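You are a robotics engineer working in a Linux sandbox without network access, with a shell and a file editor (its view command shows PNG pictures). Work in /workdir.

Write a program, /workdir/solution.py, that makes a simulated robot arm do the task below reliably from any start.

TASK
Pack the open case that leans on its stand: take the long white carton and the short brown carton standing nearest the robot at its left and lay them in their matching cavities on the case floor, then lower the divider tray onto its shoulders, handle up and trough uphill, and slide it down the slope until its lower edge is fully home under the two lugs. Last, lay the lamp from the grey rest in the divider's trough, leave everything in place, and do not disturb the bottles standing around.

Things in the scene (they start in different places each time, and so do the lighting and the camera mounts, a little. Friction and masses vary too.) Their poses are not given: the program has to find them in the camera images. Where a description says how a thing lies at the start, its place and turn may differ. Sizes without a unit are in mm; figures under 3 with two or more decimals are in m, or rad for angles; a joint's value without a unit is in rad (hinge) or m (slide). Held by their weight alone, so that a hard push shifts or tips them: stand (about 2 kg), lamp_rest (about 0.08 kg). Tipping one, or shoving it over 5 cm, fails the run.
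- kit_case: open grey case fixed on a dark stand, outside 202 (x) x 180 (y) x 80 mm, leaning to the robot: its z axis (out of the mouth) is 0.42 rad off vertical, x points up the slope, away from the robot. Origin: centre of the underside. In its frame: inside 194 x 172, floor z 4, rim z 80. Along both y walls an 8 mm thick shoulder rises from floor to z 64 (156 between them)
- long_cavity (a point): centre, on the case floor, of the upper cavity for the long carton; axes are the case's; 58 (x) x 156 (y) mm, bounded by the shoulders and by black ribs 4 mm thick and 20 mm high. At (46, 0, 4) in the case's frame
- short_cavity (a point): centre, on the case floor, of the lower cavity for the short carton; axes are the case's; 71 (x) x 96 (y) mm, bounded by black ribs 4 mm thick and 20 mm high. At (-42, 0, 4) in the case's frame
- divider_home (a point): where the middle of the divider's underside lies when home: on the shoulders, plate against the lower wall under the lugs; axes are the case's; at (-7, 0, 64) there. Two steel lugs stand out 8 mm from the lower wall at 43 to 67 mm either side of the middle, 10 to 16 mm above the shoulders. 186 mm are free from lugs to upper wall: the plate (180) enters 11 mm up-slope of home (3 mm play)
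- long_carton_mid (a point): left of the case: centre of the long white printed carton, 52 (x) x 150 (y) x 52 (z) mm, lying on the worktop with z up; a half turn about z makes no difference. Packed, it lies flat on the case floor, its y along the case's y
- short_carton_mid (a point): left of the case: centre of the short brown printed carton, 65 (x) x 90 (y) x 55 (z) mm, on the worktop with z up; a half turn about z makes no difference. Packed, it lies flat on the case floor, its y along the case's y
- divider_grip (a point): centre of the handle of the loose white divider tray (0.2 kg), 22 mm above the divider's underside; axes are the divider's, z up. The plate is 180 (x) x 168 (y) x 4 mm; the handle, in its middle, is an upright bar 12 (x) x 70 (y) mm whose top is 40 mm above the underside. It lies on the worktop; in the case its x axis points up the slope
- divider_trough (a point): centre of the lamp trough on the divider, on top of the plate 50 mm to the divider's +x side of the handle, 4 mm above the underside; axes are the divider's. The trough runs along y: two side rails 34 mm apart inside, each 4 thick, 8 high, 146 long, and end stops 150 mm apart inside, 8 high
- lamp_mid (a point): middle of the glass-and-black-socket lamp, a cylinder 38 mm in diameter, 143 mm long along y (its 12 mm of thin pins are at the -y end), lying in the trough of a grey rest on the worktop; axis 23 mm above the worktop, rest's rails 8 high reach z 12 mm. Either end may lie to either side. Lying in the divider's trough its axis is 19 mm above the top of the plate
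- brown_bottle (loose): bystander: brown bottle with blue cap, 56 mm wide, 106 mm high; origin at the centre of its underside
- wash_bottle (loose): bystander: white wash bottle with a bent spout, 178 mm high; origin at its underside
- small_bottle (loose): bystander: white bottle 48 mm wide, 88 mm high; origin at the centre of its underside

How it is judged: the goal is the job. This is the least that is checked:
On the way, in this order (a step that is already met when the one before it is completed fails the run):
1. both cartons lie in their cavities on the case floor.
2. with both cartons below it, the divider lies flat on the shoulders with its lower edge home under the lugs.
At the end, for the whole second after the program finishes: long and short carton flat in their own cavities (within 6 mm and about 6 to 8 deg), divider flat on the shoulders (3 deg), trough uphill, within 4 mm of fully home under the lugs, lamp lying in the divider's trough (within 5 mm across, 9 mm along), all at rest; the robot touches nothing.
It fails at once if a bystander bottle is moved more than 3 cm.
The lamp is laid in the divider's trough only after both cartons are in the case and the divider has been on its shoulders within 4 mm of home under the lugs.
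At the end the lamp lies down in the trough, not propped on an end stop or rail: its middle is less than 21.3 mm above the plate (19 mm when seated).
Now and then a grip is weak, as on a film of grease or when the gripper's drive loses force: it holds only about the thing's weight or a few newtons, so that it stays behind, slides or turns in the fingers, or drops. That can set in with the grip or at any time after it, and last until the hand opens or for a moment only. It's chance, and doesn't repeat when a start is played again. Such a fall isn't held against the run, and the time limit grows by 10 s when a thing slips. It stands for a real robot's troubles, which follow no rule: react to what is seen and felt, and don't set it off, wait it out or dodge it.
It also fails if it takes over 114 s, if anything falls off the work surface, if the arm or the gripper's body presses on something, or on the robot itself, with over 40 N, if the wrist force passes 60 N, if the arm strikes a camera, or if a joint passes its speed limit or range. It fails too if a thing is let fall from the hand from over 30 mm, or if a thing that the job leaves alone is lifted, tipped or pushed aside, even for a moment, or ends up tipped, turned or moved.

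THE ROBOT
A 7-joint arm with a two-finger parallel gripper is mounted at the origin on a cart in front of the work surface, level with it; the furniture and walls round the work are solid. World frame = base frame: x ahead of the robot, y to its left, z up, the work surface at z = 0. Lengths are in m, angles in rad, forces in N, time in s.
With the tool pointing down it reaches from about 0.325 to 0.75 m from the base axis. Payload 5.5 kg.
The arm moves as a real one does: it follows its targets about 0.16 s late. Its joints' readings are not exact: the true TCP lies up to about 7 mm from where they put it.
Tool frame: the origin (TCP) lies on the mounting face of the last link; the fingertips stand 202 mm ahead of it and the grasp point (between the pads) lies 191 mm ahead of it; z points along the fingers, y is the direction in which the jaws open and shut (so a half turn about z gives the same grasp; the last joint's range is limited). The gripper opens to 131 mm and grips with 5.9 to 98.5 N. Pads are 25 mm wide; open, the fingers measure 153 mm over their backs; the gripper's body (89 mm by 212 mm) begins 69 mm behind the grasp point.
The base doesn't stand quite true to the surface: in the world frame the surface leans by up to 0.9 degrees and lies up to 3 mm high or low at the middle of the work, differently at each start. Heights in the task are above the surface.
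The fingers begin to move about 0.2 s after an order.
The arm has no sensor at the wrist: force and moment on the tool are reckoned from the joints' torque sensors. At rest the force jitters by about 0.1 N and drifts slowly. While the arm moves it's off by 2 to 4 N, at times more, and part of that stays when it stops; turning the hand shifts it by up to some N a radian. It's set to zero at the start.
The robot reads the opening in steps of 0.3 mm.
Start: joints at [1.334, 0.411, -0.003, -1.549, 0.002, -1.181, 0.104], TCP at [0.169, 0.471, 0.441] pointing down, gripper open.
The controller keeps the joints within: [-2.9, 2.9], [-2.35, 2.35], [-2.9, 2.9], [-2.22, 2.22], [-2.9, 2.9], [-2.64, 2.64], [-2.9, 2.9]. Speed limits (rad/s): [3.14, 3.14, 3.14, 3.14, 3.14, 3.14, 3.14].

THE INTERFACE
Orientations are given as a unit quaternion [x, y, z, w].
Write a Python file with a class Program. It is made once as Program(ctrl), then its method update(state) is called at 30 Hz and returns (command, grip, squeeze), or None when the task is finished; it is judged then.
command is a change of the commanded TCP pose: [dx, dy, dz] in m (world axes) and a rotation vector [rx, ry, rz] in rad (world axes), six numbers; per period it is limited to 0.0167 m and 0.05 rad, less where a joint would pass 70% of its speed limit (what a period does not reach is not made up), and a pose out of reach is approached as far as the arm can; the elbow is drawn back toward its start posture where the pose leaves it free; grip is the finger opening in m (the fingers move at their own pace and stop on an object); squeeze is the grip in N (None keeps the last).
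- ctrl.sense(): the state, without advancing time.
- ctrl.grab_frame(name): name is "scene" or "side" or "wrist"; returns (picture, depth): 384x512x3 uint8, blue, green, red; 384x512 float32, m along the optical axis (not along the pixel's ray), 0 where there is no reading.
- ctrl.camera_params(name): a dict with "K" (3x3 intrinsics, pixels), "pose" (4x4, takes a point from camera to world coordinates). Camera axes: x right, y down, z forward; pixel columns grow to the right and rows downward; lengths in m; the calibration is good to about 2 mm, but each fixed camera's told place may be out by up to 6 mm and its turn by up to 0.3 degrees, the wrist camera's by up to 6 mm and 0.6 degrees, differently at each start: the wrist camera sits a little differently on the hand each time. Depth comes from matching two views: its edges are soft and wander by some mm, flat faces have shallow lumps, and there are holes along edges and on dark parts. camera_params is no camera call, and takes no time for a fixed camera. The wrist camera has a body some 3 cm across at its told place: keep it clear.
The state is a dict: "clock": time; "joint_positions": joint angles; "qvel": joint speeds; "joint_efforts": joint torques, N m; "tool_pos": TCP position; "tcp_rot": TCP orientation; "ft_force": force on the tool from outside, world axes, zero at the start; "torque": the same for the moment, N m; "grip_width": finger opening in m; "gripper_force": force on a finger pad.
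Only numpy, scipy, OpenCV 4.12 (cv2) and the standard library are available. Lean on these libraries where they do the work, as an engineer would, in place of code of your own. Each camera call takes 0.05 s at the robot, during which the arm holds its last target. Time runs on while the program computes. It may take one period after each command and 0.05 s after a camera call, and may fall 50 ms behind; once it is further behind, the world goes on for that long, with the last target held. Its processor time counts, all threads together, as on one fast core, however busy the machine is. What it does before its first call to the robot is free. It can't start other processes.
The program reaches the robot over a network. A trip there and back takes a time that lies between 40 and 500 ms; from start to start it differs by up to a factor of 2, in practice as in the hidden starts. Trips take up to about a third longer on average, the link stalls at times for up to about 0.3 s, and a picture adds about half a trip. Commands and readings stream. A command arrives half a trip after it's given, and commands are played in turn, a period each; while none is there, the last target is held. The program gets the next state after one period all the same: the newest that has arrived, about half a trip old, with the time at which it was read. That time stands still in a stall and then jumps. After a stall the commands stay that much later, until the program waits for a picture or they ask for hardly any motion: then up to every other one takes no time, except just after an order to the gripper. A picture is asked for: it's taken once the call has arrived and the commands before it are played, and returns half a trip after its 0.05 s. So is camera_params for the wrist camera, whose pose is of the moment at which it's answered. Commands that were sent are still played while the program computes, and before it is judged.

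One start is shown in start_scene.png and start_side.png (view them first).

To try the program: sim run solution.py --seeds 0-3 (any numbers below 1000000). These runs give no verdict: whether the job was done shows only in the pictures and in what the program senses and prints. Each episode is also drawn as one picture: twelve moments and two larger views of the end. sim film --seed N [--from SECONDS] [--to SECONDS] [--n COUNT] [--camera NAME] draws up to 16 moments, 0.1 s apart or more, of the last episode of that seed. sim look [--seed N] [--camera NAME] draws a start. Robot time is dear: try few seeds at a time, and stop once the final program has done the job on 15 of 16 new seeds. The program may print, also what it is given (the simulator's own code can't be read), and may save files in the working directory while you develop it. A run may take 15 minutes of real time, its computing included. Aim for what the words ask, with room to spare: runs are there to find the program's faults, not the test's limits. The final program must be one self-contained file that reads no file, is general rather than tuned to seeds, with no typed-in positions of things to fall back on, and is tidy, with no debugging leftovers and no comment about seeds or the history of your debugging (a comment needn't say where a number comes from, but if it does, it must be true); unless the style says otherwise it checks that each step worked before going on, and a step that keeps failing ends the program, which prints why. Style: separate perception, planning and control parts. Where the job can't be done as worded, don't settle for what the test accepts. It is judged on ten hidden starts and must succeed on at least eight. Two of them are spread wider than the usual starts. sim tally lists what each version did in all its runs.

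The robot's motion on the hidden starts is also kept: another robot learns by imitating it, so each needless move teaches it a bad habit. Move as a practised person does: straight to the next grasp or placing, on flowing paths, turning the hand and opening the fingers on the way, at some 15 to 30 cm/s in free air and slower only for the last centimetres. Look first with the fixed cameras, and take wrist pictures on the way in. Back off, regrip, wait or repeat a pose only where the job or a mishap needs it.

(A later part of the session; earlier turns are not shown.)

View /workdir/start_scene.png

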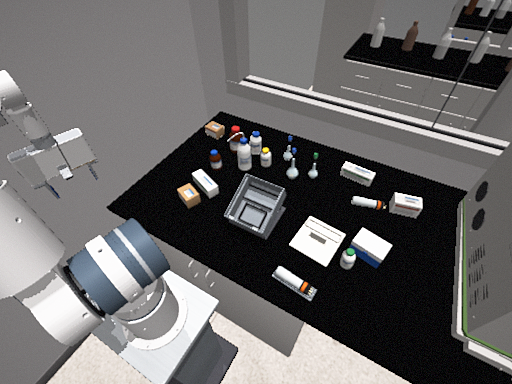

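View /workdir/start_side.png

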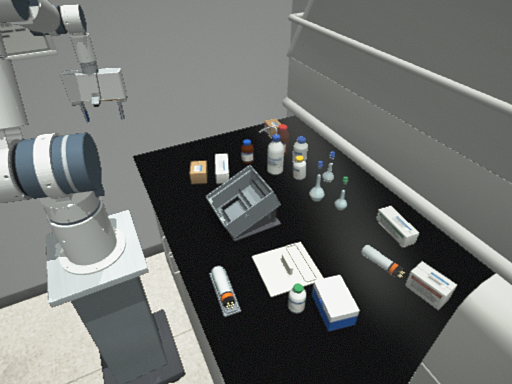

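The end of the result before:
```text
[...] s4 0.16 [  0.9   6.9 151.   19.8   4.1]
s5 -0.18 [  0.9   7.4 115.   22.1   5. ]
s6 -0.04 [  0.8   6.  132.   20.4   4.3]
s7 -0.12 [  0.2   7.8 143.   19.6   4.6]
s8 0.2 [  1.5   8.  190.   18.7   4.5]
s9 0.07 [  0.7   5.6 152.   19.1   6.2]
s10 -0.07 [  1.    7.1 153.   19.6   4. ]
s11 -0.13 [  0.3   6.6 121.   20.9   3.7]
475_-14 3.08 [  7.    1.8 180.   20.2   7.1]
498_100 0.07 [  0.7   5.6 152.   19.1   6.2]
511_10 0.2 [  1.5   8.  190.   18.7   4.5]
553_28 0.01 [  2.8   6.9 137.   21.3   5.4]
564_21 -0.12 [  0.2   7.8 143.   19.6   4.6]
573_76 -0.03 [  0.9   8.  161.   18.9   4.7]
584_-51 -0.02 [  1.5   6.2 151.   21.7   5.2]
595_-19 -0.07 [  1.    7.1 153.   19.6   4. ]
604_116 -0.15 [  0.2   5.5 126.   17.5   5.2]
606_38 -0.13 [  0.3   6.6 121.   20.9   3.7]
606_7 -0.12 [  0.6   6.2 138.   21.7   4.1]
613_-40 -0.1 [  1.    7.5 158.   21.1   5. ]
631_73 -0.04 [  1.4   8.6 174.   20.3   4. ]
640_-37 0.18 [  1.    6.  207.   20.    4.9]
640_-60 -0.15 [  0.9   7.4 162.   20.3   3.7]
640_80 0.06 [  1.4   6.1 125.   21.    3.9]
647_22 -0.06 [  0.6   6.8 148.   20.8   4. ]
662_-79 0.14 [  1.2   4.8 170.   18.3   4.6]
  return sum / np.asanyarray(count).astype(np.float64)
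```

```bash
cd /workdir && cat > dev/edit8.py <<'E'
from ed import sub
s=open('parts/2_perc.py').read()
old=s[s.index('def divider_heading('):s.index('def find_lamp(')]
sub('parts/2_perc.py',
(old,'''def divider_heading(pose, points):
    """The plate's pose set round its handle, with y along that and the trough toward +x."""
    local = apply(inv(pose), points)
    near = DIVIDER.in_bounds(local, [0.01, 0.01, 5 * MM])
    handle = local[near & (local[:, 2] > 14 * MM) & np.all(np.abs(local[:, :2]) < 60 * MM, axis=1)]
    if len(handle) > 5:
        aside = np.median(handle[:, :2], axis=0)
        crosswise = handle[:, 0].std() > handle[:, 1].std()
        pose = pose @ shift(*aside - np.clip(aside, -8 * MM, 8 * MM))
        pose = pose @ turn(crosswise * np.pi / 2 * Z)
    return max(pose, pose @ turn(np.pi * Z),
               key=lambda guess: rail_relief(apply(inv(guess), points[near])))


def rail_relief(points):
    """How far the trough's rails stand over its floor (points in the divider's rough frame)."""
    x, _, z = points[np.abs(points[:, 1]) < 65 * MM].T
    bins = np.arange(16, 90, 4) * MM
    sums, counts = (np.histogram(x, bins, weights=weights)[0] for weights in (z, None))
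    profile = np.minimum((sums + 4 * MM) / (counts + 1), 12 * MM)
    rails_and_floor = np.array([31, 69, 44, 56]) + np.arange(-12, 13, 2)[:, None]
    return np.max(np.interp(rails_and_floor * MM, bins[1:] - 2 * MM, profile) @ [1, 1, -1, -1])


'''))
E
PYTHONPATH=dev python3 dev/edit8.py; cat parts/[1-4]*.py > solution.py; awk 'length>100' solution.py
cat > dev/t24.py <<'E'
import pickle,glob
exec(open('solution.py').read());LOG=[];_r=rail_relief
def rail_relief(p): LOG.append(_r(p)*1000);return LOG[-1]
np.set_printoptions(precision=1,suppress=True,linewidth=170)
for f in sorted(glob.glob('data/run_[0-9]*.pkl')):
    R=pickle.load(open(f,'rb'));sc=Scene([View(*x) for x in R['fixed'][:2]]);o=f[9:-4].ljust(8);p=sc.poses['divider']
    o+=f' yaw {np.arctan2(p[1,0],p[0,0]):5.2f} {np.array(LOG[-2:])}'
    for name in ('divider','lamp'):
        F=[x for x in R['fits'] if x[1]==name]
        if not F: continue
        im,dp,K,P,H,st=R['views'][F[0][0]];v=View(im,dp,K,P,nearest=.11);v.keep(~on_hand(apply(inv(H),v.points),st['grip_width']));sc.take_in(v)
        g=sc.poses[name];ok=sc.measure(name,v);q=sc.poses[name]
        o+=f' | {name} {ok} {agreement(SHAPES[name],q,v):.2f} {(inv(g)@q)[:3,3]*1000}'
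        if name=='divider':
            r=[]
            for k in (1,2): sc.poses[name]=g@turn(k*np.pi/2*Z);r.append(int(sc.measure(name,v) and angle_between(q,sc.poses[name])<.02))
            sc.poses[name]=None;r.append(int(sc.search(TRAY,v) and angle_between(q,sc.poses[name])<.02));o+=f' {r}'
    print(o)
S=[[(*d[n][:2],d[n][2]['K'],d[n][2]['pose']) for n in ('scene','side')] for d in (pickle.load(open(f'data/s{k}.pkl','rb')) for k in (2,4,5,6))]
for fx in S: p=Scene([View(*f) for f in fx]).poses['divider'];print(round(np.arctan2(p[1,0],p[0,0]),2),np.array(LOG[-2:]))
E
python3 dev/t24.py
cat > dev/t25.py <<'E'
# lamp refits, also from slid guesses
import pickle,glob
exec(open('solution.py').read())
np.set_printoptions(precision=1,suppress=True,linewidth=200)
for t in ('475_-14','647_22','584_-51','604_116','dropA12','dropC10'):
    R=pickle.load(open(f'data/run_{t}.pkl','rb'));sc=Scene([View(*x) for x in R['fixed'][:2]])
    for j,(im,dp,K,P,H,st) in enumerate(R['views']):
        F=[f for f in R['fits'] if f[0]==j]
        for f in F:
            if f[4]>.9: sc.poses[f[1]]=f[3]
        L=[f for f in F if f[1]=='lamp' and f[4]>.97]
        if not L: continue
        v=View(im,dp,K,P,nearest=.11);v.keep(~on_hand(apply(inv(H),v.points),st['grip_width']));sc.take_in(v);p=L[-1][3];o=f'{t} {j}'
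        if sc.in_case(p): sc.poses['divider']=sc.poses['case']@TRAY.seat
        for d in (0,-.012,.012):
            q,s=sc.fit('lamp',p@shift(.001,d,.002),v,sc.points_for('lamp',v,.005));o+=f' | {(inv(p)@q)[:3,3]*1000} {angle_between(p,q)*1000:.0f} {s:.2f}'
        print(o)
E
python3 dev/t25.py
```

```text
475_-14  yaw -0.06 [1.6 7.1] | divider True 0.99 [2.4 8.3 0.1] [1, 1, 1] | lamp True 1.00 [11.1  8.4 -2.5]
498_100  yaw  0.07 [0.4 4.7] | divider True 1.00 [ 6.9 -1.1  1.4] [1, 1, 1] | lamp True 1.00 [14.8 -2.6 -1.1]
511_10   yaw  0.20 [1.4 8.4]
553_28   yaw  0.01 [2.1 6.8] | divider True 1.00 [ 7.3  4.5 -0.5] [1, 1, 1] | lamp True 1.00 [12.1  0.4 -2. ]
564_21   yaw -0.12 [0.3 7.6] | divider True 1.00 [ 0.2  9.  -0.2] [1, 1, 1] | lamp True 1.00 [ 5.8  4.7 -2.6]
573_76   yaw -0.03 [1.  7.3] | divider True 0.99 [5.7 0.9 0.8] [1, 1, 1] | lamp True 1.00 [ 9.1  0.9 -1.9]
584_-51  yaw -0.02 [1.7 6.4] | divider True 1.00 [ 4.8  8.4 -0.2] [1, 1, 1] | lamp True 1.00 [11.5  3.5 -2.6]
595_-19  yaw -0.07 [0.8 6.9] | divider True 1.00 [ 8.  -1.4  1.7] [1, 1, 1] | lamp True 1.00 [ 9.8 -5.3 -0.3]
604_116  yaw -0.15 [-0.2  5.9] | divider True 1.00 [ 2.1  5.3 -1.8] [1, 1, 1] | lamp True 1.00 [ 7.5 -0.4 -4.5]
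606_38   yaw -0.13 [0.4 6.3] | divider True 1.00 [ 3.1  0.4 -1. ] [1, 1, 1] | lamp True 1.00 [ 6.7 -3.6 -3.8]
606_7    yaw -0.12 [0.1 6. ] | divider True 1.00 [ 3.   9.5 -2.6] [1, 1, 1]
613_-40  yaw -0.10 [0.9 7.5] | divider True 1.00 [3.8 1.4 0.6] [1, 1, 1] | lamp True 1.00 [ 8.4  1.2 -2.3]
631_73   yaw -0.04 [1.1 8.2] | divider True 1.00 [5.4 2.6 3. ] [1, 1, 1] | lamp True 1.00 [ 9.1  1.  -1.1]
640_-37  yaw  0.18 [1.1 6.3] | divider True 1.00 [ 5.  -3.5  0.4] [1, 1, 1] | lamp True 1.00 [ 9.4 -3.5 -3. ]
640_-60  yaw -0.15 [0.9 6.9] | divider True 1.00 [0.9 7.1 1.4] [1, 1, 1] | lamp True 1.00 [5.8 0.7 0.6]
640_80   yaw  0.06 [1.  6.1] | divider True 0.97 [ 0.8 -1.6  1.3] [1, 1, 1] | lamp True 1.00 [ 3.7 -0.7 -0.5]
647_22   yaw -0.06 [0.5 6.4] | divider True 1.00 [5.1 4.5 2.6] [1, 1, 1] | lamp True 0.99 [9.9 3.6 0.3]
662_-79  yaw  0.14 [1.2 4.7] | divider True 1.00 [ 8.6 -1.   1.8] [1, 1, 1]
-0.08 [0.8 7.2]
0.16 [1.  6.9]
-0.18 [0.7 6.9]
-0.04 [0.5 5.3]
475_-14 11 | [0. 1. 0.] 1 1.00 | [0. 1. 0.] 1 1.00 | [0. 1. 0.] 1 1.00
475_-14 12 | [-0.  -0.4 -0. ] 3 1.00 | [-0.  -0.4 -0. ] 3 1.00 | [-0.  -0.4 -0. ] 3 1.00
475_-14 13 | [0.  0.4 0.1] 2 1.00 | [0.  0.4 0.1] 2 1.00 | [0.  0.4 0.1] 2 1.00
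647_22 9 | [-0.   0.8  0. ] 0 0.99 | [-0.   0.8  0. ] 0 0.99 | [-0.   0.8  0. ] 0 0.99
647_22 10 | [ 0.  -0.9 -0. ] 4 1.00 | [ 0.  -0.9 -0. ] 4 1.00 | [ 0.  -0.9 -0. ] 4 1.00
647_22 11 | [ 0.  -0.5  0. ] 0 1.00 | [ 0.  -0.5  0. ] 0 1.00 | [ 0.  -0.5  0. ] 0 1.00
584_-51 9 | [-0.1 -0.4  0. ] 1 1.00 | [-0.1 -0.4  0. ] 1 1.00 | [-0.1 -0.4  0. ] 2 1.00
584_-51 10 | [-0.   0.5 -0.1] 10 1.00 | [-0.   0.5 -0.1] 10 1.00 | [-0.   0.5 -0.1] 10 1.00
584_-51 11 | [-0.   0.2 -0. ] 3 1.00 | [-0.   0.2 -0. ] 3 1.00 | [-0.   0.2 -0. ] 3 1.00
604_116 11 | [0.  0.4 0.1] 3 1.00 | [0.  0.4 0.1] 3 1.00 | [0.  0.4 0.1] 3 1.00
604_116 12 | [-0.1  0.4 -0.1] 2 0.99 | [-0.1  0.5 -0.1] 3 0.99 | [-0.   9.2  0.1] 1 0.88
604_116 13 | [0.  0.5 0. ] 0 0.99 | [0.  0.5 0. ] 0 0.99 | [0.  0.5 0. ] 0 0.99
dropA12 19 | [ 0.2 -1.2  0. ] 3 1.00 | [ 0.2 -1.2  0. ] 3 1.00 | [ 0.2 -1.2  0. ] 2 1.00
dropA12 20 | [-0.   0.1 -0. ] 1 1.00 | [-0.   0.1 -0. ] 1 1.00 | [-0.   0.1 -0. ] 1 1.00
dropA12 22 | [ 0.   0.2 -0. ] 2 1.00 | [ 0.   0.2 -0. ] 2 1.00 | [ 0.   0.2 -0. ] 2 1.00
dropA12 23 | [ 0.   0.1 -0. ] 2 1.00 | [ 0.   0.2 -0. ] 1 1.00 | [-0.  11.3 -0.1] 9 0.92
dropA12 24 | [-0.1  0.  -0.1] 3 1.00 | [-0.2  0.  -0.1] 4 1.00 | [-0.1 10.2  0.1] 4 0.88
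dropA12 25 | [ 0.   0.3 -0. ] 0 1.00 | [ 0.   0.3 -0. ] 0 1.00 | [ 0.   0.3 -0. ] 0 1.00
dropC10 17 | [-0.   0.4  0.1] 1 1.00 | [0.  0.4 0.1] 1 1.00 | [-0.   0.4  0.1] 1 1.00
dropC10 19 | [ 0.1  0.1 -0. ] 1 1.00 | [ 0.1  0.1 -0. ] 1 1.00 | [ 0.1  0.1 -0. ] 1 1.00
dropC10 20 | [-0. -0.  0.] 2 0.99 | [-0. -0.  0.] 2 0.99 | [-0. -0.  0.] 2 0.99
dropC10 21 | [-0.   0.1 -0. ] 1 0.99 | [-0.   0.1 -0. ] 1 0.99 | [ 0.   0.1 -0. ] 2 0.99
dropC10 22 | [-0.1  0.1 -0. ] 2 1.00 | [-0.1  0.1 -0. ] 2 1.00 | [-0.1  0.1 -0. ] 2 1.00
dropC10 23 | [ 0.  -0.1 -0. ] 0 1.00 | [ 0.  -0.1 -0. ] 0 1.00 | [ 0.  -0.1 -0. ] 0 1.00
```

```bash
cd /workdir && cat > dev/coarse.py <<'E'
import pickle
exec(open('/workdir/solution.py').read());LOG=[];_r=rail_relief
def rail_relief(p): LOG.append(_r(p)*1000);return LOG[-1]
class Program:
    def __init__(s,c):
        a=Arm(c);V=[a.fixed_view(n) for n in ('scene','side')];raw=[(v.image.astype(np.uint8),v.depth,v.matrix,v.pose) for v in V];sc=Scene(V);o='R'
        c=sc.poses['case'];pickle.dump(raw,open('/workdir/data/fx_%d_%d.pkl'%((c[0,3]*1000,c[1,3]*1000) if c is not None else (0,0)),'wb'))
        for n,p in sc.poses.items():
            o+=f' | {n[:4]} '+('NONE' if p is None else '%.2f %5.2f %5.2f'%(p[0,3],p[1,3],np.arctan2(-p[0,1],p[1,1])))
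        print(o,'| rails %.1f %.1f'%tuple(LOG[-2:]),'case %.2f'%agreement(CASE,c,V[0],.012))
    def update(s,st): return None
E
sim run dev/coarse.py --seeds 400-423 | grep -E "^ +R|rror" 
```

```text
    R | case 0.58  0.05 -0.05 | shor 0.57  0.40  2.75 | long 0.33  0.35  0.32 | divi 0.54 -0.28  0.21 | lamp 0.33 -0.28 -0.06 | rails 0.9 7.0 case 0.97
    R | case 0.63 -0.12  0.14 | shor 0.64  0.28  0.27 | long 0.50  0.43  0.37 | divi 0.58 -0.33  0.00 | lamp 0.34 -0.28  0.03 | rails 0.4 7.0 case 0.98
    R | case 0.58  0.06 -0.07 | shor 0.49  0.31  0.26 | long 0.59  0.27  0.17 | divi 0.61 -0.19  0.04 | lamp 0.41 -0.37 -0.13 | rails 0.7 5.9 case 0.95
    R | case 0.68 -0.07  0.16 | shor 0.64  0.20  3.01 | long 0.35  0.27  3.07 | divi 0.61 -0.32 -0.11 | lamp 0.43 -0.21  0.27 | rails 1.0 7.5 case 0.96
    R | case 0.58  0.04  0.02 | shor 0.60  0.35  0.06 | long 0.46  0.29  3.11 | divi 0.64 -0.23 -0.03 | lamp 0.32 -0.35 -0.18 | rails 0.8 6.1 case 0.94
    R | case 0.56  0.02  0.15 | shor 0.65  0.21  0.01 | long 0.46  0.33  0.24 | divi 0.62 -0.23 -0.09 | lamp 0.35 -0.39 -0.42 | rails 1.5 7.6 case 1.00
    R | case 0.67 -0.00 -0.01 | shor 0.53  0.36  0.28 | long 0.42  0.26  0.18 | divi 0.63 -0.25  0.05 | lamp 0.34 -0.36 -0.41 | rails 1.0 6.5 case 0.88
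    R | case 0.54  0.07 -0.00 | shor 0.56  0.25  0.17 | long 0.39  0.40  0.62 | divi 0.57 -0.31 -0.04 | lamp 0.36 -0.29 -0.39 | rails 0.7 7.1 case 0.96
    R | case 0.54  0.02 -0.20 | shor 0.34  0.35  0.27 | long 0.53  0.36  0.16 | divi 0.63 -0.20  0.04 | lamp 0.47 -0.24 -0.02 | rails 0.6 4.4 case 0.92
    R | case 0.57 -0.01  0.15 | shor 0.42  0.19  2.91 | long 0.63  0.23  3.02 | divi 0.61 -0.23 -0.08 | lamp 0.40 -0.29 -0.13 | rails 0.6 5.7 case 0.98
    R | case 0.55  0.03 -0.02 | shor 0.57  0.39  0.14 | long 0.43  0.32  2.93 | divi 0.51 -0.33 -0.13 | lamp 0.35 -0.29  0.00 | rails 1.1 6.6 case 0.94
    R | case 0.50  0.01  0.09 | shor 0.37  0.32  0.21 | long 0.48  0.24  3.08 | divi 0.54 -0.38 -0.17 | lamp 0.32 -0.34 -0.23 | rails 1.2 7.3 case 0.96
    R | case 0.62  0.06 -0.15 | shor 0.35  0.29  0.32 | long 0.58  0.30  3.09 | divi 0.59 -0.21 -0.17 | lamp 0.35 -0.37 -0.33 | rails -0.2 6.5 case 0.96
    R | case 0.57  0.01 -0.17 | shor 0.41  0.41  0.05 | long 0.60  0.27  2.96 | divi 0.60 -0.28 -0.13 | lamp 0.43 -0.29 -0.08 | rails 1.3 5.8 case 0.98
    R | case 0.60 -0.08  0.01 | shor 0.51  0.37  3.14 | long 0.34  0.33  2.97 | divi 0.54 -0.38  0.02 | lamp 0.39 -0.19  0.07 | rails 0.6 5.2 case 0.90
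    R | case 0.53 -0.01  0.02 | shor 0.40  0.41  0.23 | long 0.55  0.33  0.08 | divi 0.52 -0.26  0.12 | lamp 0.31 -0.30 -0.16 | rails 1.0 7.4 case 0.91
    R | case 0.62  0.08  0.04 | shor 0.57  0.25  2.79 | long 0.43  0.31  0.03 | divi 0.58 -0.31 -0.09 | lamp 0.38 -0.19  0.29 | rails 0.8 6.9 case 0.96
    R | case 0.53 -0.00 -0.04 | shor 0.39  0.32  3.02 | long 0.50  0.32  3.09 | divi 0.50 -0.39  0.08 | lamp 0.34 -0.34 -0.02 | rails 0.4 7.4 case 0.85
    R | case 0.53 -0.06 -0.08 | shor 0.40  0.29  0.03 | long 0.58  0.39  0.43 | divi 0.50 -0.29 -0.05 | lamp 0.34 -0.26 -0.00 | rails -0.0 7.3 case 0.95
    R | case 0.68  0.01 -0.13 | shor 0.39  0.39  2.91 | long 0.51  0.21  2.87 | divi 0.60 -0.23  0.11 | lamp 0.42 -0.18  0.13 | rails 0.9 6.8 case 0.93
    R | case 0.52  0.01 -0.03 | shor 0.44  0.40  0.50 | long 0.55  0.30  3.09 | divi 0.64 -0.22  0.19 | lamp 0.33 -0.39 -0.06 | rails 0.1 5.5 case 0.89
    R | case 0.48  0.08  0.12 | shor 0.57  0.42  2.92 | long 0.35  0.30  0.37 | divi 0.57 -0.32  0.05 | lamp 0.32 -0.32 -0.25 | rails 0.4 7.1 case 0.95
    R | case 0.58  0.01 -0.09 | shor 0.41  0.25  2.96 | long 0.65  0.30  3.04 | divi 0.55 -0.20 -0.17 | lamp 0.38 -0.32  0.01 | rails 1.8 4.6 case 0.96
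    R | case 0.65  0.07  0.01 | shor 0.59  0.34  0.14 | long 0.47  0.41  0.25 | divi 0.61 -0.28 -0.06 | lamp 0.35 -0.28 -0.13 | rails 0.6 4.8 case 1.00
```

```bash
cd /workdir && cat > dev/t26.py <<'E'
import pickle,glob,time
exec(open('solution.py').read())
np.set_printoptions(precision=2,suppress=True,linewidth=170)
for f in sorted(glob.glob('data/fx_*.pkl')):
    V=[View(*x) for x in pickle.load(open(f,'rb'))];sc=Scene(V);cur=kinematics(START_POSTURE)[0];o=f[8:-4].ljust(8)
    for it in ITEMS:
        ag=max(agreement(it.shape,sc.poses[it.name],v,.014) for v in V)
        r=choose_pick(it,sc,cur,.02)
        if r is None: o+=' | NONE';continue
        g=placing_pose(it,r.grasp,sc,r.hand)
        o+=f' | a{ag:.2f} c{r.grasp.cost:.1f} o{r.opening*1000:3.0f} {wrist_turn(r.hand):4.1f}>{wrist_turn(g):4.1f} {int(reachable(r.hand))}{int(reachable(r.hover))}{int(reachable(g))}{int(reachable(aiming_pose(it,g,sc.poses["case"][:3,2])))}';cur=g
        sc.forget(it.name);sc.poses[it.name]=sc.poses[it.host]@it.seat
    print(o)
E
python3 dev/t26.py
```

```text
482_82   | a1.00 c0.0 o 89 -0.7>-1.5 1111 | a1.00 c0.0 o 76 -1.2>-1.5 1111 | a1.00 c0.0 o 36 -2.1>-1.5 1111 | a1.00 c0.0 o 60 -2.1>-1.5 1111
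501_7    | a1.00 c0.0 o 89 -1.1> 1.5 1111 | a1.00 c0.0 o 76  2.1> 1.5 1111 | a1.00 c0.0 o 36  1.1> 1.5 1111 | a1.00 c0.0 o 60  1.0> 1.5 1111
520_8    | a1.00 c0.0 o 89 -1.3>-1.5 1111 | a1.00 c0.0 o 76 -1.0>-1.5 1111 | a1.00 c0.0 o 36 -2.1>-1.5 1111 | a1.00 c0.0 o 60 -2.4>-1.5 1111
525_-4   | a1.00 c0.0 o 89 -0.8>-1.5 1111 | a1.00 c0.0 o 76 -0.9>-1.5 1111 | a1.00 c0.0 o 36 -2.3>-1.5 1111 | a1.00 c0.0 o 60 -2.3>-1.5 1111
527_-55  | a1.00 c0.0 o 89 -1.0>-1.6 1111 | a1.00 c0.0 o 76 -1.4>-1.6 1111 | a1.00 c0.0 o 36 -2.1>-1.6 1111 | a1.00 c0.0 o 60 -2.2>-1.6 1111
530_-6   | a1.00 c0.0 o 89 -1.0>-1.6 1111 | a1.00 c0.0 o 76 -1.1>-1.6 1111 | a1.00 c0.0 o 36 -2.2>-1.6 1111 | a1.00 c0.0 o 60 -2.2>-1.6 1111
537_68   | a1.00 c0.0 o 89 -1.3>-1.4 1111 | a1.00 c0.0 o 76 -1.4>-1.4 1111 | a1.00 c0.0 o 36 -2.0>-1.4 1111 | a1.00 c0.0 o 60 -1.9>-1.4 1111
542_16   | a1.00 c0.0 o 89 -1.0>-1.3 1111 | a1.00 c0.0 o 76 -1.1>-1.4 1111 | a1.00 c0.0 o 36 -1.9>-1.3 1111 | a1.00 c0.0 o 60 -2.0>-1.3 1111
551_33   | a1.00 c0.0 o 89 -1.1>-1.5 1111 | a1.00 c0.0 o 76 -0.7>-1.5 1111 | a1.00 c0.0 o 36 -2.0>-1.5 1111 | a1.00 c0.0 o 60 -2.3>-1.5 1111
555_18   | a1.00 c0.4 o 89 -1.2>-1.7 1111 | a1.00 c0.0 o 76 -1.2>-1.7 1111 | a1.00 c0.0 o 36 -1.8>-1.7 1111 | a1.00 c0.0 o 60 -2.0>-1.7 1111
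570_12   | a0.99 c0.0 o 89 -0.8>-1.4 1111 | a1.00 c0.0 o 76 -1.0>-1.4 1111 | a1.00 c0.0 o 36 -1.9>-1.4 1111 | a1.00 c0.0 o 60 -2.1>-1.4 1111
571_-8   | a1.00 c0.0 o 89 -0.9>-1.8 1111 | a1.00 c0.9 o 76 -1.1>-1.7 1111 | a1.00 c0.0 o 36 -1.9>-1.7 1111 | a1.00 c0.0 o 60 -2.1>-1.7 1111
577_40   | a0.99 c0.0 o 89 -1.1>-1.5 1111 | a1.00 c0.0 o 76 -1.0>-1.5 1111 | a1.00 c0.0 o 36 -1.9>-1.5 1111 | a1.00 c0.0 o 60 -2.2>-1.5 1111
580_52   | a1.00 c0.0 o 89 -0.6>-1.4 1111 | a1.00 c0.0 o 76 -1.1>-1.4 1111 | a1.00 c0.0 o 36 -2.3>-1.4 1111 | a1.00 c0.0 o 60 -2.2>-1.4 1111
580_60   | a1.00 c0.0 o 89 -1.3>-1.4 1111 | a1.00 c0.0 o 76 -1.3>-1.4 1111 | a1.00 c0.0 o 36 -1.9>-1.4 1111 | a1.00 c0.0 o 60 -2.2>-1.4 1111
583_10   | a1.00 c0.0 o 89 -0.8>-1.4 1111 | a1.00 c0.3 o 76 -1.0>-1.5 1111 | a1.00 c0.0 o 36 -1.8>-1.5 1111 | a1.00 c0.0 o 60 -2.3>-1.5 1111
603_-84  | a0.99 c0.0 o 89 -0.9>-1.7 1111 | a1.00 c0.0 o 76 -0.6>-1.7 1111 | a1.00 c0.0 o 36 -2.2>-1.7 1111 | a1.00 c0.2 o 60 -2.1>-1.7 1111
619_75   | a1.00 c0.4 o 89 -0.8>-1.5 1111 | a1.00 c0.0 o 76 -1.0>-1.5 1111 | a1.00 c0.0 o 36 -2.0>-1.5 1111 | a1.00 c0.0 o 60 -2.3>-1.5 1111
622_62   | a1.00 c0.0 o 89 -1.2>-1.3 1111 | a1.00 c0.0 o 76 -1.0>-1.3 1111 | a1.00 c0.0 o 36 -1.7>-1.3 1111 | a1.00 c0.0 o 60 -2.1>-1.3 1111
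633_-115 | a1.00 c0.0 o 89 -1.4>-1.9 1111 | a1.00 c0.0 o 76 -1.2>-1.9 1111 | a1.00 c0.0 o 36 -2.1>-1.9 1111 | a1.00 c0.0 o 60 -2.3>-1.9 1111
654_70   | a1.00 c0.0 o 89 -1.2>-1.5 1111 | a1.00 c0.0 o 76 -1.1>-1.5 1111 | a1.00 c0.0 o 36 -1.9>-1.5 1111 | a1.00 c0.0 o 60 -2.1>-1.5 1111
673_-2   | a1.00 c0.0 o 89 -1.3>-1.6 1111 | a1.00 c0.0 o 76 -1.2>-1.6 1111 | a1.00 c0.0 o 36 -2.0>-1.6 1111 | a1.00 c0.0 o 60 -2.0>-1.6 1111
678_-74  | a1.00 c0.0 o 89 -1.1>-1.9 1111 | a1.00 c0.0 o 76 -0.8>-1.8 1111 | a1.00 c0.0 o 36 -1.9>-1.9 1111 | a1.00 c0.0 o 60 -2.3>-1.8 1111
678_13   | a1.00 c0.0 o 89 -0.6>-1.4 1111 | a1.00 c0.0 o 76 -0.9>-1.4 1111 | a1.00 c0.0 o 36 -2.0>-1.4 1111 | a1.00 c0.0 o 60 -2.1>-1.4 1111
```

```bash
cd /workdir && PYTHONPATH=dev python3 - <<'E'
from ed import sub
sub('parts/3_plan.py',
('''def reachable(hand):
    """Whether the arm can take the hand there without its joints running into their stops."""
''','''def wrist_allows(hand):
    """Whether the last joint has room; a tilted hand swivels the elbow, which uses some up."""
    tilt = np.arccos(np.clip(-hand[2, 2], -1, 1))
    return abs(wrist_turn(hand)) < JOINT_LIMITS[6] - 0.15 - min(1.2 * tilt, 0.5)


def reachable(hand):
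    """Whether the arm can take the hand there without its joints running into their stops."""
    if not wrist_allows(hand):
        return False
'''),
("""    # A tilted hand sets the elbow swivelling, which uses up some of the last joint's range.
    tilt = np.arccos(np.clip(-hand[2, 2], -1, 1))
    limits = JOINT_LIMITS - [0, 0, 1.9, 0.01, 1.3, 0, 0.15 + min(1.2 * tilt, 0.5)]
    for _ in range(25):""","""    limits = JOINT_LIMITS - [0, 0, 1.9, 0.01, 1.3, 0, 0.1]
    for _ in range(40):"""),
("The least turned hand pose in reach that brings","The least turned hand pose that the wrist allows and that brings"),
("for hand in options if reachable(hand)), options[0])\n\n\ndef placing","for hand in options if wrist_allows(hand)), options[0])\n\n\ndef placing"))
E
cat parts/[1-4]*.py > solution.py; awk 'length>100' solution.py; python3 dev/t26.py | grep -E "^(482|501|520|633)"; python3 dev/t5.py | grep -v "cost 0.0 .*True True True" | grep -v case; md5sum solution.py; sim run solution.py --seeds 304,500-502 | grep -v drawn
```

```text
482_82   | a1.00 c0.0 o 89 -0.7>-1.5 1111 | a1.00 c0.0 o 76 -1.2>-1.5 1111 | a1.00 c0.0 o 36 -2.1>-1.5 1111 | a1.00 c0.0 o 60 -2.1>-1.5 1111
501_7    | a1.00 c0.0 o 89 -1.1>-1.7 1111 | a1.00 c0.0 o 76 -1.0>-1.6 1111 | a1.00 c0.0 o 36 -2.0>-1.7 1111 | a1.00 c0.0 o 60 -2.2>-1.6 1111
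520_8    | a1.00 c0.0 o 89 -1.3>-1.5 1111 | a1.00 c0.0 o 76 -1.0>-1.5 1111 | a1.00 c0.0 o 36 -2.1>-1.5 1111 | a1.00 c0.0 o 60 -2.4>-1.5 1111
633_-115 | a1.00 c0.0 o 89 -1.4>-1.9 1111 | a1.00 c0.0 o 76 -1.2>-1.9 1111 | a1.00 c0.0 o 36 -2.1>-1.9 1111 | a1.00 c0.0 o 60 -2.3>-1.9 1111
    short [0.61 0.3 ] r 0.68 yaw 2.71 cost 0.33 [ 0.  0. -1.] 89 q7 -0.69 -1.68 True True True
    long  [0.66 0.22] r 0.69 yaw 0.05 cost 0.38 [ 0.  0. -1.] 76 q7 -1.28 -1.42 True True True
809fe2df98ca24124ba5cee3dcc704f7  solution.py
seed 304: ran (48.76 s, 1.32 s of it while the program computed)
  peaks (forces smoothed over 0.04 s; joint_speed as a share of its limit): {'wrist_N': 22.43, 'joint_speed': 0.35}
  printed:
    short carton: in place, off by -2.3, 1.4, -0.1 mm and 0.008 rad
    long carton: in place, off by -2.8, 0.8, 0.6 mm and 0.004 rad
    divider: in place, off by 0.0, 1.5, 0.7 mm and 0.006 rad
    lamp: in place, off by -2.3, 1.1, -0.5 mm and 0.014 rad
    The case is packed.
seed 500: ran (49.37 s, 1.23 s of it while the program computed)
  peaks (forces smoothed over 0.04 s; joint_speed as a share of its limit): {'wrist_N': 5.29, 'joint_speed': 0.29}
  printed:
    short carton: in place, off by -2.7, -1.6, -0.1 mm and 0.003 rad
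    long carton: in place, off by -2.6, 1.3, -0.0 mm and 0.006 rad
    divider: it slipped out of the fingers
    divider: carrying on from where it lies
    divider: in place, off by -0.0, 0.7, 0.0 mm and 0.005 rad
    lamp: in place, off by -2.0, -1.6, -0.2 mm and 0.013 rad
    The case is packed.
seed 501: ran (49.43 s, 1.57 s of it while the program computed)
  peaks (forces smoothed over 0.04 s; joint_speed as a share of its limit): {'wrist_N': 19.45, 'joint_speed': 0.46}
  printed:
    short carton: in place, off by -2.6, 0.0, -0.2 mm and 0.008 rad
    long carton: in place, off by -2.8, 1.9, 0.4 mm and 0.003 rad
    divider: in place, off by 0.2, 1.0, -0.1 mm and 0.007 rad
    lamp: in place, off by -2.3, 2.9, -0.1 mm and 0.008 rad
    The case is packed.
seed 502: ran (55.18 s, 1.83 s of it while the program computed)
  peaks (forces smoothed over 0.04 s; joint_speed as a share of its limit): {'wrist_N': 22.8, 'joint_speed': 0.58}
  printed:
    short carton: in place, off by -2.1, 0.6, -0.1 mm and 0.007 rad
    long carton: in place, off by -2.5, 1.3, 0.7 mm and 0.006 rad
    divider: it slipped out of the fingers
    divider: carrying on from where it lies
    divider: in place, off by 0.0, -1.0, 0.5 mm and 0.003 rad
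    lamp: in place, off by -1.6, -1.0, -0.4 mm and 0.011 rad
    The case is packed.
4 run
```

```bash
cd /workdir && sim run solution.py --seeds 503-506 | grep -v drawn; sim run solution.py --seeds 507-510 | grep -v drawn
```

```text
seed 503: ran (49.89 s, 1.4 s of it while the program computed)
  peaks (forces smoothed over 0.04 s; joint_speed as a share of its limit): {'wrist_N': 18.07, 'joint_speed': 0.38}
  printed:
    short carton: it slipped out of the fingers
    short carton: carrying on from where it lies
    short carton: in place, off by -2.1, 3.3, -0.3 mm and 0.009 rad
    long carton: in place, off by -2.8, 2.6, 0.5 mm and 0.005 rad
    divider: in place, off by 0.2, 0.7, 0.2 mm and 0.006 rad
    lamp: in place, off by -2.0, 0.7, -0.3 mm and 0.008 rad
    The case is packed.
seed 504: ran (49.35 s, 1.47 s of it while the program computed)
  peaks (forces smoothed over 0.04 s; joint_speed as a share of its limit): {'wrist_N': 17.85, 'joint_speed': 0.69}
  printed:
    short carton: in place, off by -3.2, 1.2, -0.1 mm and 0.016 rad
    long carton: in place, off by -2.6, -0.7, 0.2 mm and 0.006 rad
    divider: in place, off by 0.1, 1.5, 0.3 mm and 0.003 rad
    lamp: in place, off by -2.0, 0.3, -0.3 mm and 0.014 rad
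    The case is packed.
seed 505: ran (51.18 s, 1.28 s of it while the program computed)
  peaks (forces smoothed over 0.04 s; joint_speed as a share of its limit): {'wrist_N': 18.89, 'joint_speed': 0.41}
  printed:
    short carton: in place, off by -2.2, 1.0, -0.2 mm and 0.013 rad
    long carton: in place, off by -2.6, 0.8, 1.0 mm and 0.011 rad
    divider: in place, off by -0.0, -1.0, 0.6 mm and 0.003 rad
    lamp: in place, off by -2.2, -0.8, -0.4 mm and 0.012 rad
    The case is packed.
seed 506: ran (46.71 s, 1.52 s of it while the program computed)
  peaks (forces smoothed over 0.04 s; joint_speed as a share of its limit): {'wrist_N': 14.1, 'joint_speed': 0.35}
  printed:
    short carton: in place, off by -2.2, 1.4, -0.3 mm and 0.008 rad
    long carton: in place, off by -2.6, 1.6, 0.5 mm and 0.004 rad
    divider: in place, off by 0.0, 0.2, 0.4 mm and 0.005 rad
    lamp: in place, off by -2.0, 1.1, -0.2 mm and 0.004 rad
    The case is packed.
4 run
seed 507: ran (46.85 s, 1.38 s of it while the program computed)
  peaks (forces smoothed over 0.04 s; joint_speed as a share of its limit): {'wrist_N': 13.34, 'joint_speed': 0.64}
  printed:
    short carton: in place, off by -2.0, 0.8, -0.3 mm and 0.010 rad
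    long carton: in place, off by -2.8, 1.0, 1.0 mm and 0.005 rad
    divider: in place, off by 0.0, 0.6, 0.7 mm and 0.003 rad
    lamp: in place, off by -2.7, 1.4, 0.2 mm and 0.006 rad
    The case is packed.
seed 508: ran (45.89 s, 1.38 s of it while the program computed)
  peaks (forces smoothed over 0.04 s; joint_speed as a share of its limit): {'wrist_N': 17.06, 'joint_speed': 0.44}
  printed:
    short carton: in place, off by -2.3, 0.8, -0.1 mm and 0.005 rad
    long carton: in place, off by -2.6, 1.8, 0.7 mm and 0.009 rad
    divider: in place, off by 0.1, 1.5, 0.5 mm and 0.004 rad
    lamp: in place, off by -2.3, 2.9, -0.2 mm and 0.007 rad
    The case is packed.
seed 509: ran (48.92 s, 1.38 s of it while the program computed)
  peaks (forces smoothed over 0.04 s; joint_speed as a share of its limit): {'wrist_N': 16.23, 'joint_speed': 0.61}
  printed:
    short carton: in place, off by -2.6, 0.4, 0.1 mm and 0.006 rad
    long carton: in place, off by -2.5, 1.1, 0.6 mm and 0.005 rad
    divider: in place, off by 0.0, 0.1, 0.2 mm and 0.004 rad
    lamp: in place, off by -2.1, 0.7, -0.1 mm and 0.008 rad
    The case is packed.
seed 510: ran (47.13 s, 1.4 s of it while the program computed)
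  peaks (forces smoothed over 0.04 s; joint_speed as a share of its limit): {'wrist_N': 19.29, 'joint_speed': 0.34}
  printed:
    short carton: in place, off by -2.6, 2.0, -0.2 mm and 0.008 rad
    long carton: in place, off by -2.8, 1.3, 0.3 mm and 0.002 rad
    divider: in place, off by -0.7, 1.5, 0.0 mm and 0.020 rad
    lamp: in place, off by -2.0, 2.5, -0.4 mm and 0.006 rad
    The case is packed.
4 run
```

```bash
cd /workdir && sim run solution.py --seeds 511-515 | grep -v drawn; sim tally | tail -22; md5sum solution.py; python3 - <<'E'
import cv2,glob,os,numpy as np
out=[]
for s in range(500,516):
    im=cv2.imread(max(glob.glob(f'/workdir/pics/film_*_{s}.png'),key=os.path.getmtime))[675:]
    t=np.hstack([cv2.resize(im[90:340,100:560],(368,200)),cv2.resize(im[110:410,760:1160],(267,200))]);cv2.putText(t,str(s),(4,20),0,.7,(0,255,255),2);out.append(t)
out+=[out[0]*0]*2
cv2.imwrite('/workdir/pics/a.png',np.vstack([np.hstack(out[i:i+3]) for i in range(0,18,3)]))
E
```

View /workdir/pics/a.png

```text
seed 511: ran (51.67 s, 1.59 s of it while the program computed)
  peaks (forces smoothed over 0.04 s; joint_speed as a share of its limit): {'wrist_N': 19.95, 'joint_speed': 0.43}
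  printed:
    short carton: in place, off by -2.4, -1.2, -0.2 mm and 0.007 rad
    long carton: it met something on the way in
    long carton: in place, off by -2.6, 0.6, 0.2 mm and 0.005 rad
    divider: in place, off by 0.0, 0.3, 0.1 mm and 0.005 rad
    lamp: in place, off by -2.2, 2.2, 0.1 mm and 0.008 rad
    The case is packed.
seed 512: ran (47.46 s, 1.33 s of it while the program computed)
  peaks (forces smoothed over 0.04 s; joint_speed as a share of its limit): {'wrist_N': 21.64, 'joint_speed': 0.54}
  printed:
    short carton: in place, off by -2.5, 0.4, -0.2 mm and 0.002 rad
    long carton: in place, off by -2.5, 1.2, 0.5 mm and 0.008 rad
    divider: in place, off by 0.1, 0.7, -0.2 mm and 0.007 rad
    lamp: in place, off by -2.1, 1.1, -0.3 mm and 0.010 rad
    The case is packed.
seed 513: ran (51.07 s, 1.38 s of it while the program computed)
  peaks (forces smoothed over 0.04 s; joint_speed as a share of its limit): {'wrist_N': 3.73, 'joint_speed': 0.31}
  printed:
    short carton: in place, off by -2.3, 2.5, -0.3 mm and 0.013 rad
    long carton: in place, off by -2.7, 0.5, 0.5 mm and 0.004 rad
    divider: it slipped out of the fingers
    divider: carrying on from where it lies
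    divider: in place, off by 0.2, 1.1, 0.1 mm and 0.002 rad
    lamp: in place, off by -2.2, 1.5, -0.0 mm and 0.005 rad
    The case is packed.
seed 514: ran (50.28 s, 1.42 s of it while the program computed)
  peaks (forces smoothed over 0.04 s; joint_speed as a share of its limit): {'wrist_N': 15.79, 'joint_speed': 0.42}
  printed:
    short carton: in place, off by -2.5, 0.7, -0.3 mm and 0.004 rad
    long carton: in place, off by -2.7, 2.5, 0.4 mm and 0.004 rad
    divider: in place, off by -0.1, 1.1, 0.6 mm and 0.006 rad
    lamp: in place, off by -2.0, 2.1, -0.5 mm and 0.010 rad
    The case is packed.
seed 515: ran (47.42 s, 1.48 s of it while the program computed)
  peaks (forces smoothed over 0.04 s; joint_speed as a share of its limit): {'wrist_N': 15.86, 'joint_speed': 0.42}
  printed:
    short carton: in place, off by -2.1, 3.0, -0.2 mm and 0.006 rad
    long carton: in place, off by -2.1, 0.9, 0.6 mm and 0.006 rad
    divider: in place, off by -0.1, -0.1, 0.4 mm and 0.007 rad
    lamp: in place, off by -2.2, -1.3, -0.4 mm and 0.010 rad
    The case is packed.
5 run
versions 1-12: 37 runs
version 13, dev/dropB.py: 1 runs, on seeds 2; peak wrist force 44 N, highest fall 26 mm, largest shift of a thing to be left alone 0 mm
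version 14, dev/dropC.py: 1 runs, on seeds 10; peak wrist force 33 N, highest fall 12 mm, largest shift of a thing to be left alone 1 mm
version 15, dev/ytilt.py: 1 runs, on seeds 7; peak wrist force 9 N, highest fall 0 mm, largest shift of a thing to be left alone 0 mm
version 16, solution.py: 12 runs, on seeds 100-111; peak wrist force 31 N, highest fall 0 mm, largest shift of a thing to be left alone 8 mm
version 17, dev/pA.py: 1 runs, on seeds 105; peak wrist force 3 N, highest fall 0 mm, largest shift of a thing to be left alone 0 mm
version 18, dev/pB.py: 1 runs, on seeds 105; peak wrist force 3 N, highest fall 0 mm, largest shift of a thing to be left alone 0 mm
version 19, dev/pC.py: 1 runs, on seeds 105; peak wrist force 3 N, highest fall 0 mm, largest shift of a thing to be left alone 0 mm
version 20, solution.py: 4 runs, on seeds 200-203; peak wrist force 36 N, highest fall 0 mm, largest shift of a thing to be left alone 0 mm
version 21, solution.py: 12 runs, on seeds 201,300-310; peak wrist force 23 N, highest fall 18 mm, largest shift of a thing to be left alone 2 mm
version 22, dev/cut.py: 2 runs, on seeds 304,306; peak wrist force 23 N, highest fall 1 mm, largest shift of a thing to be left alone 2 mm
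version 23, dev/coarse.py: 24 runs, on seeds 400-423; peak wrist force 1 N, highest fall 0 mm, largest shift of a thing to be left alone 0 mm
version 24, solution.py as it stands: 17 runs, on seeds 304,500-515; peak wrist force 23 N, highest fall 0 mm, largest shift of a thing to be left alone 7 mm
809fe2df98ca24124ba5cee3dcc704f7  solution.py
```

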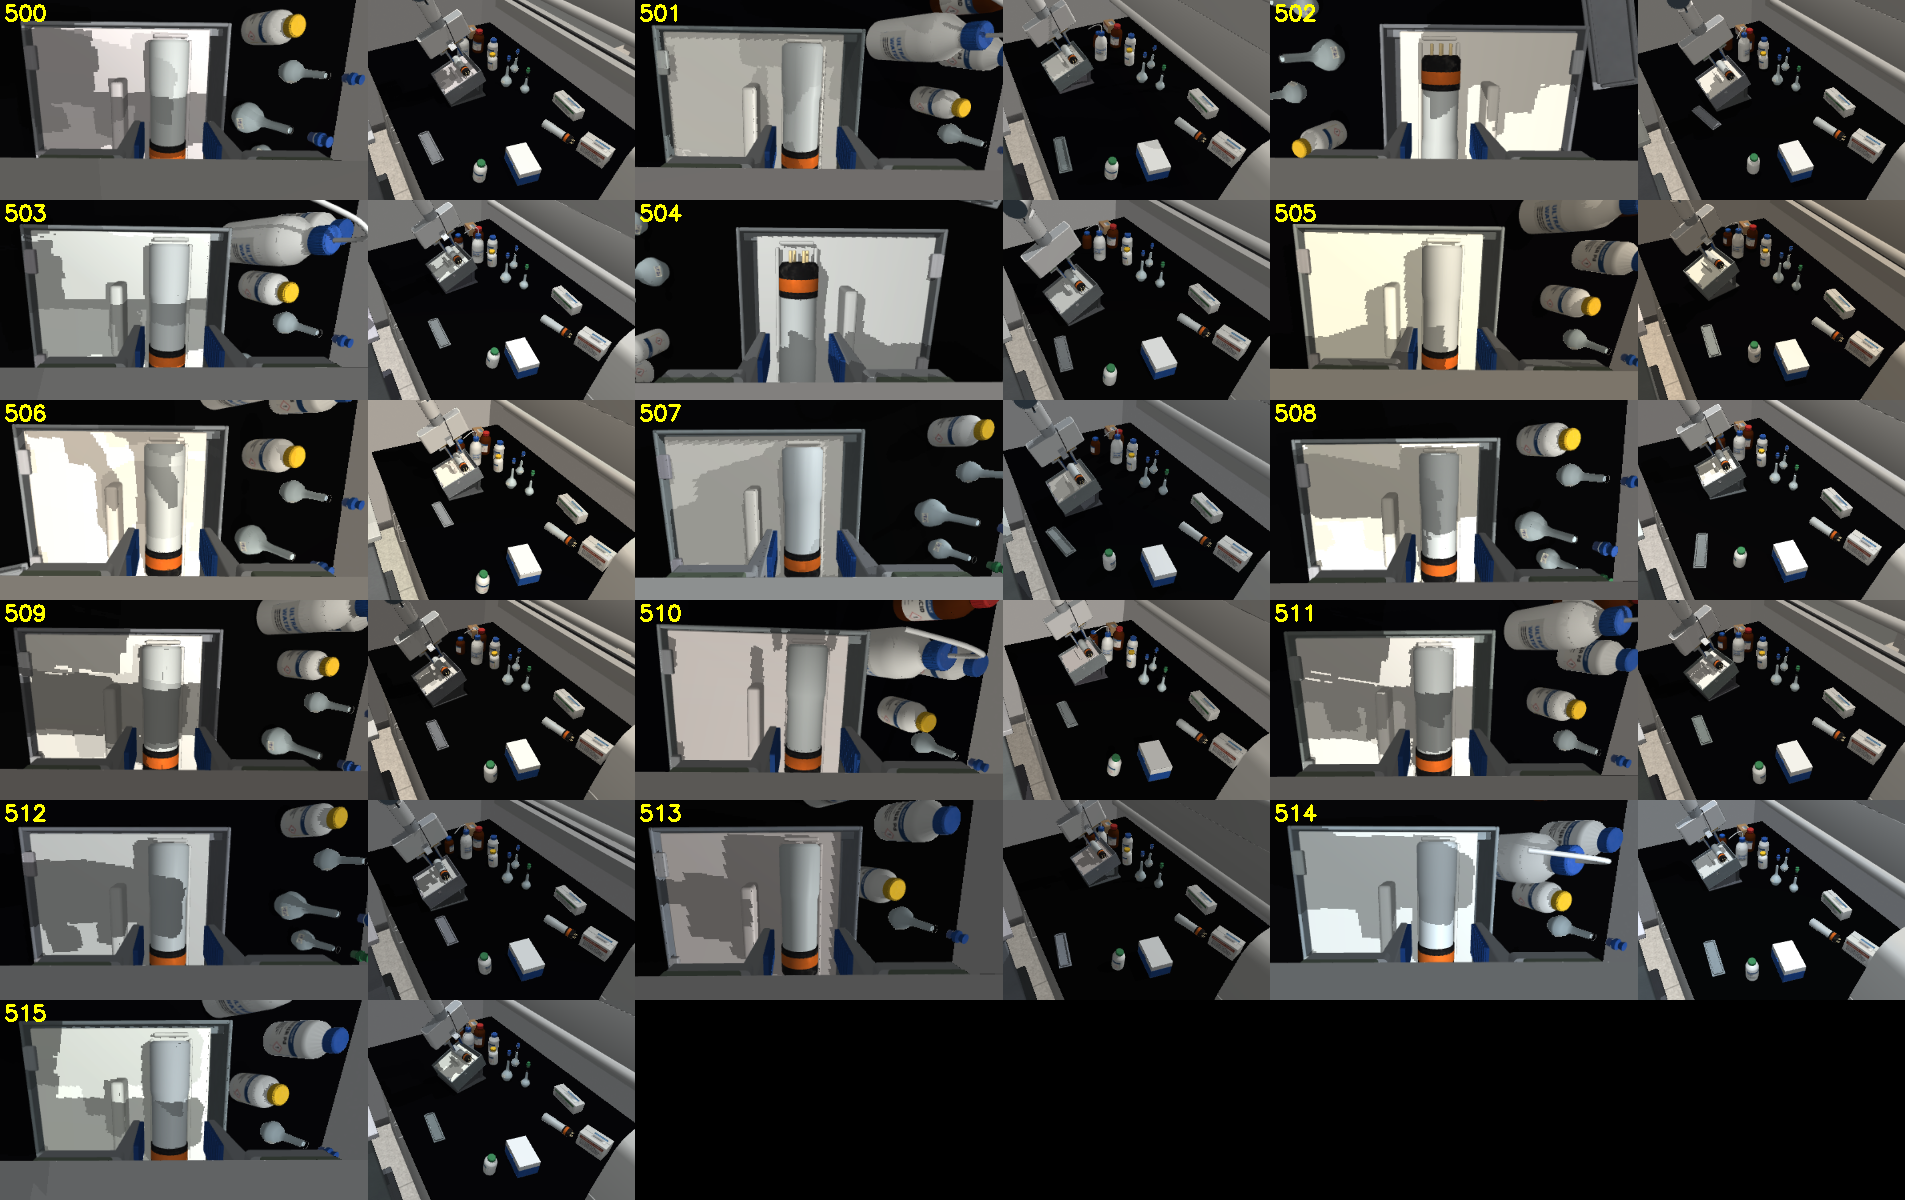

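```bash
cd /workdir && sim film --seed 502 --from 43 --to 50.5 --n 16 --camera wrist; sim film --seed 504 --from 36.5 --to 44 --n 16 --camera wrist; grep -nE "seed|debug|open\(|pickle|TODO" solution.py; wc -l solution.py
```

```text
picture: /workdir/pics/part_5_502.png
picture: /workdir/pics/part_6_504.png
1243:    def open(self, opening):
1424:            yield from arm.open(max(pick.opening, arm.state["grip_width"] + 2 * RELEASE_GAP))
1472:                yield from arm.open(grasp.width + 2 * RELEASE_GAP)
1525:        yield from arm.open(grasp.width + 3 * RELEASE_GAP)
1541 solution.py
```

View /workdir/pics/part_5_502.png

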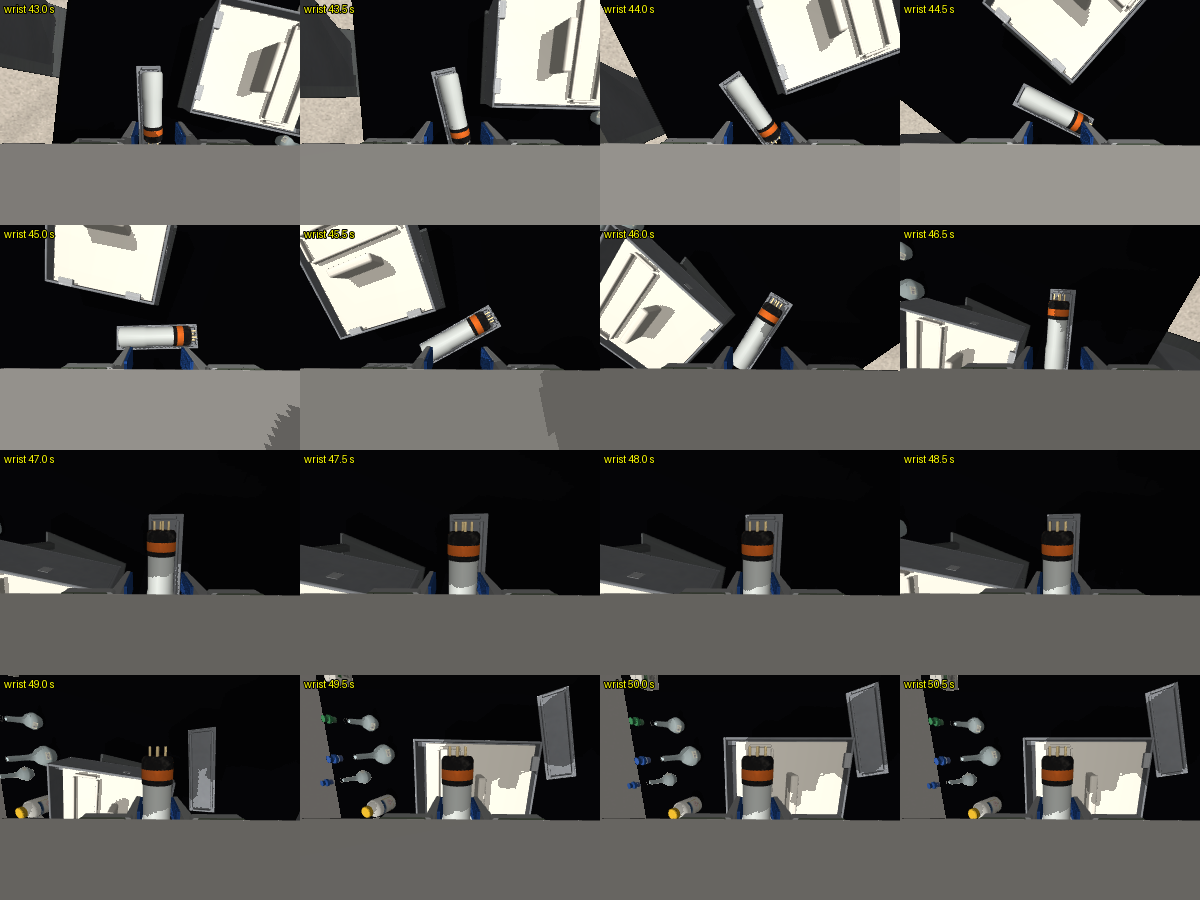

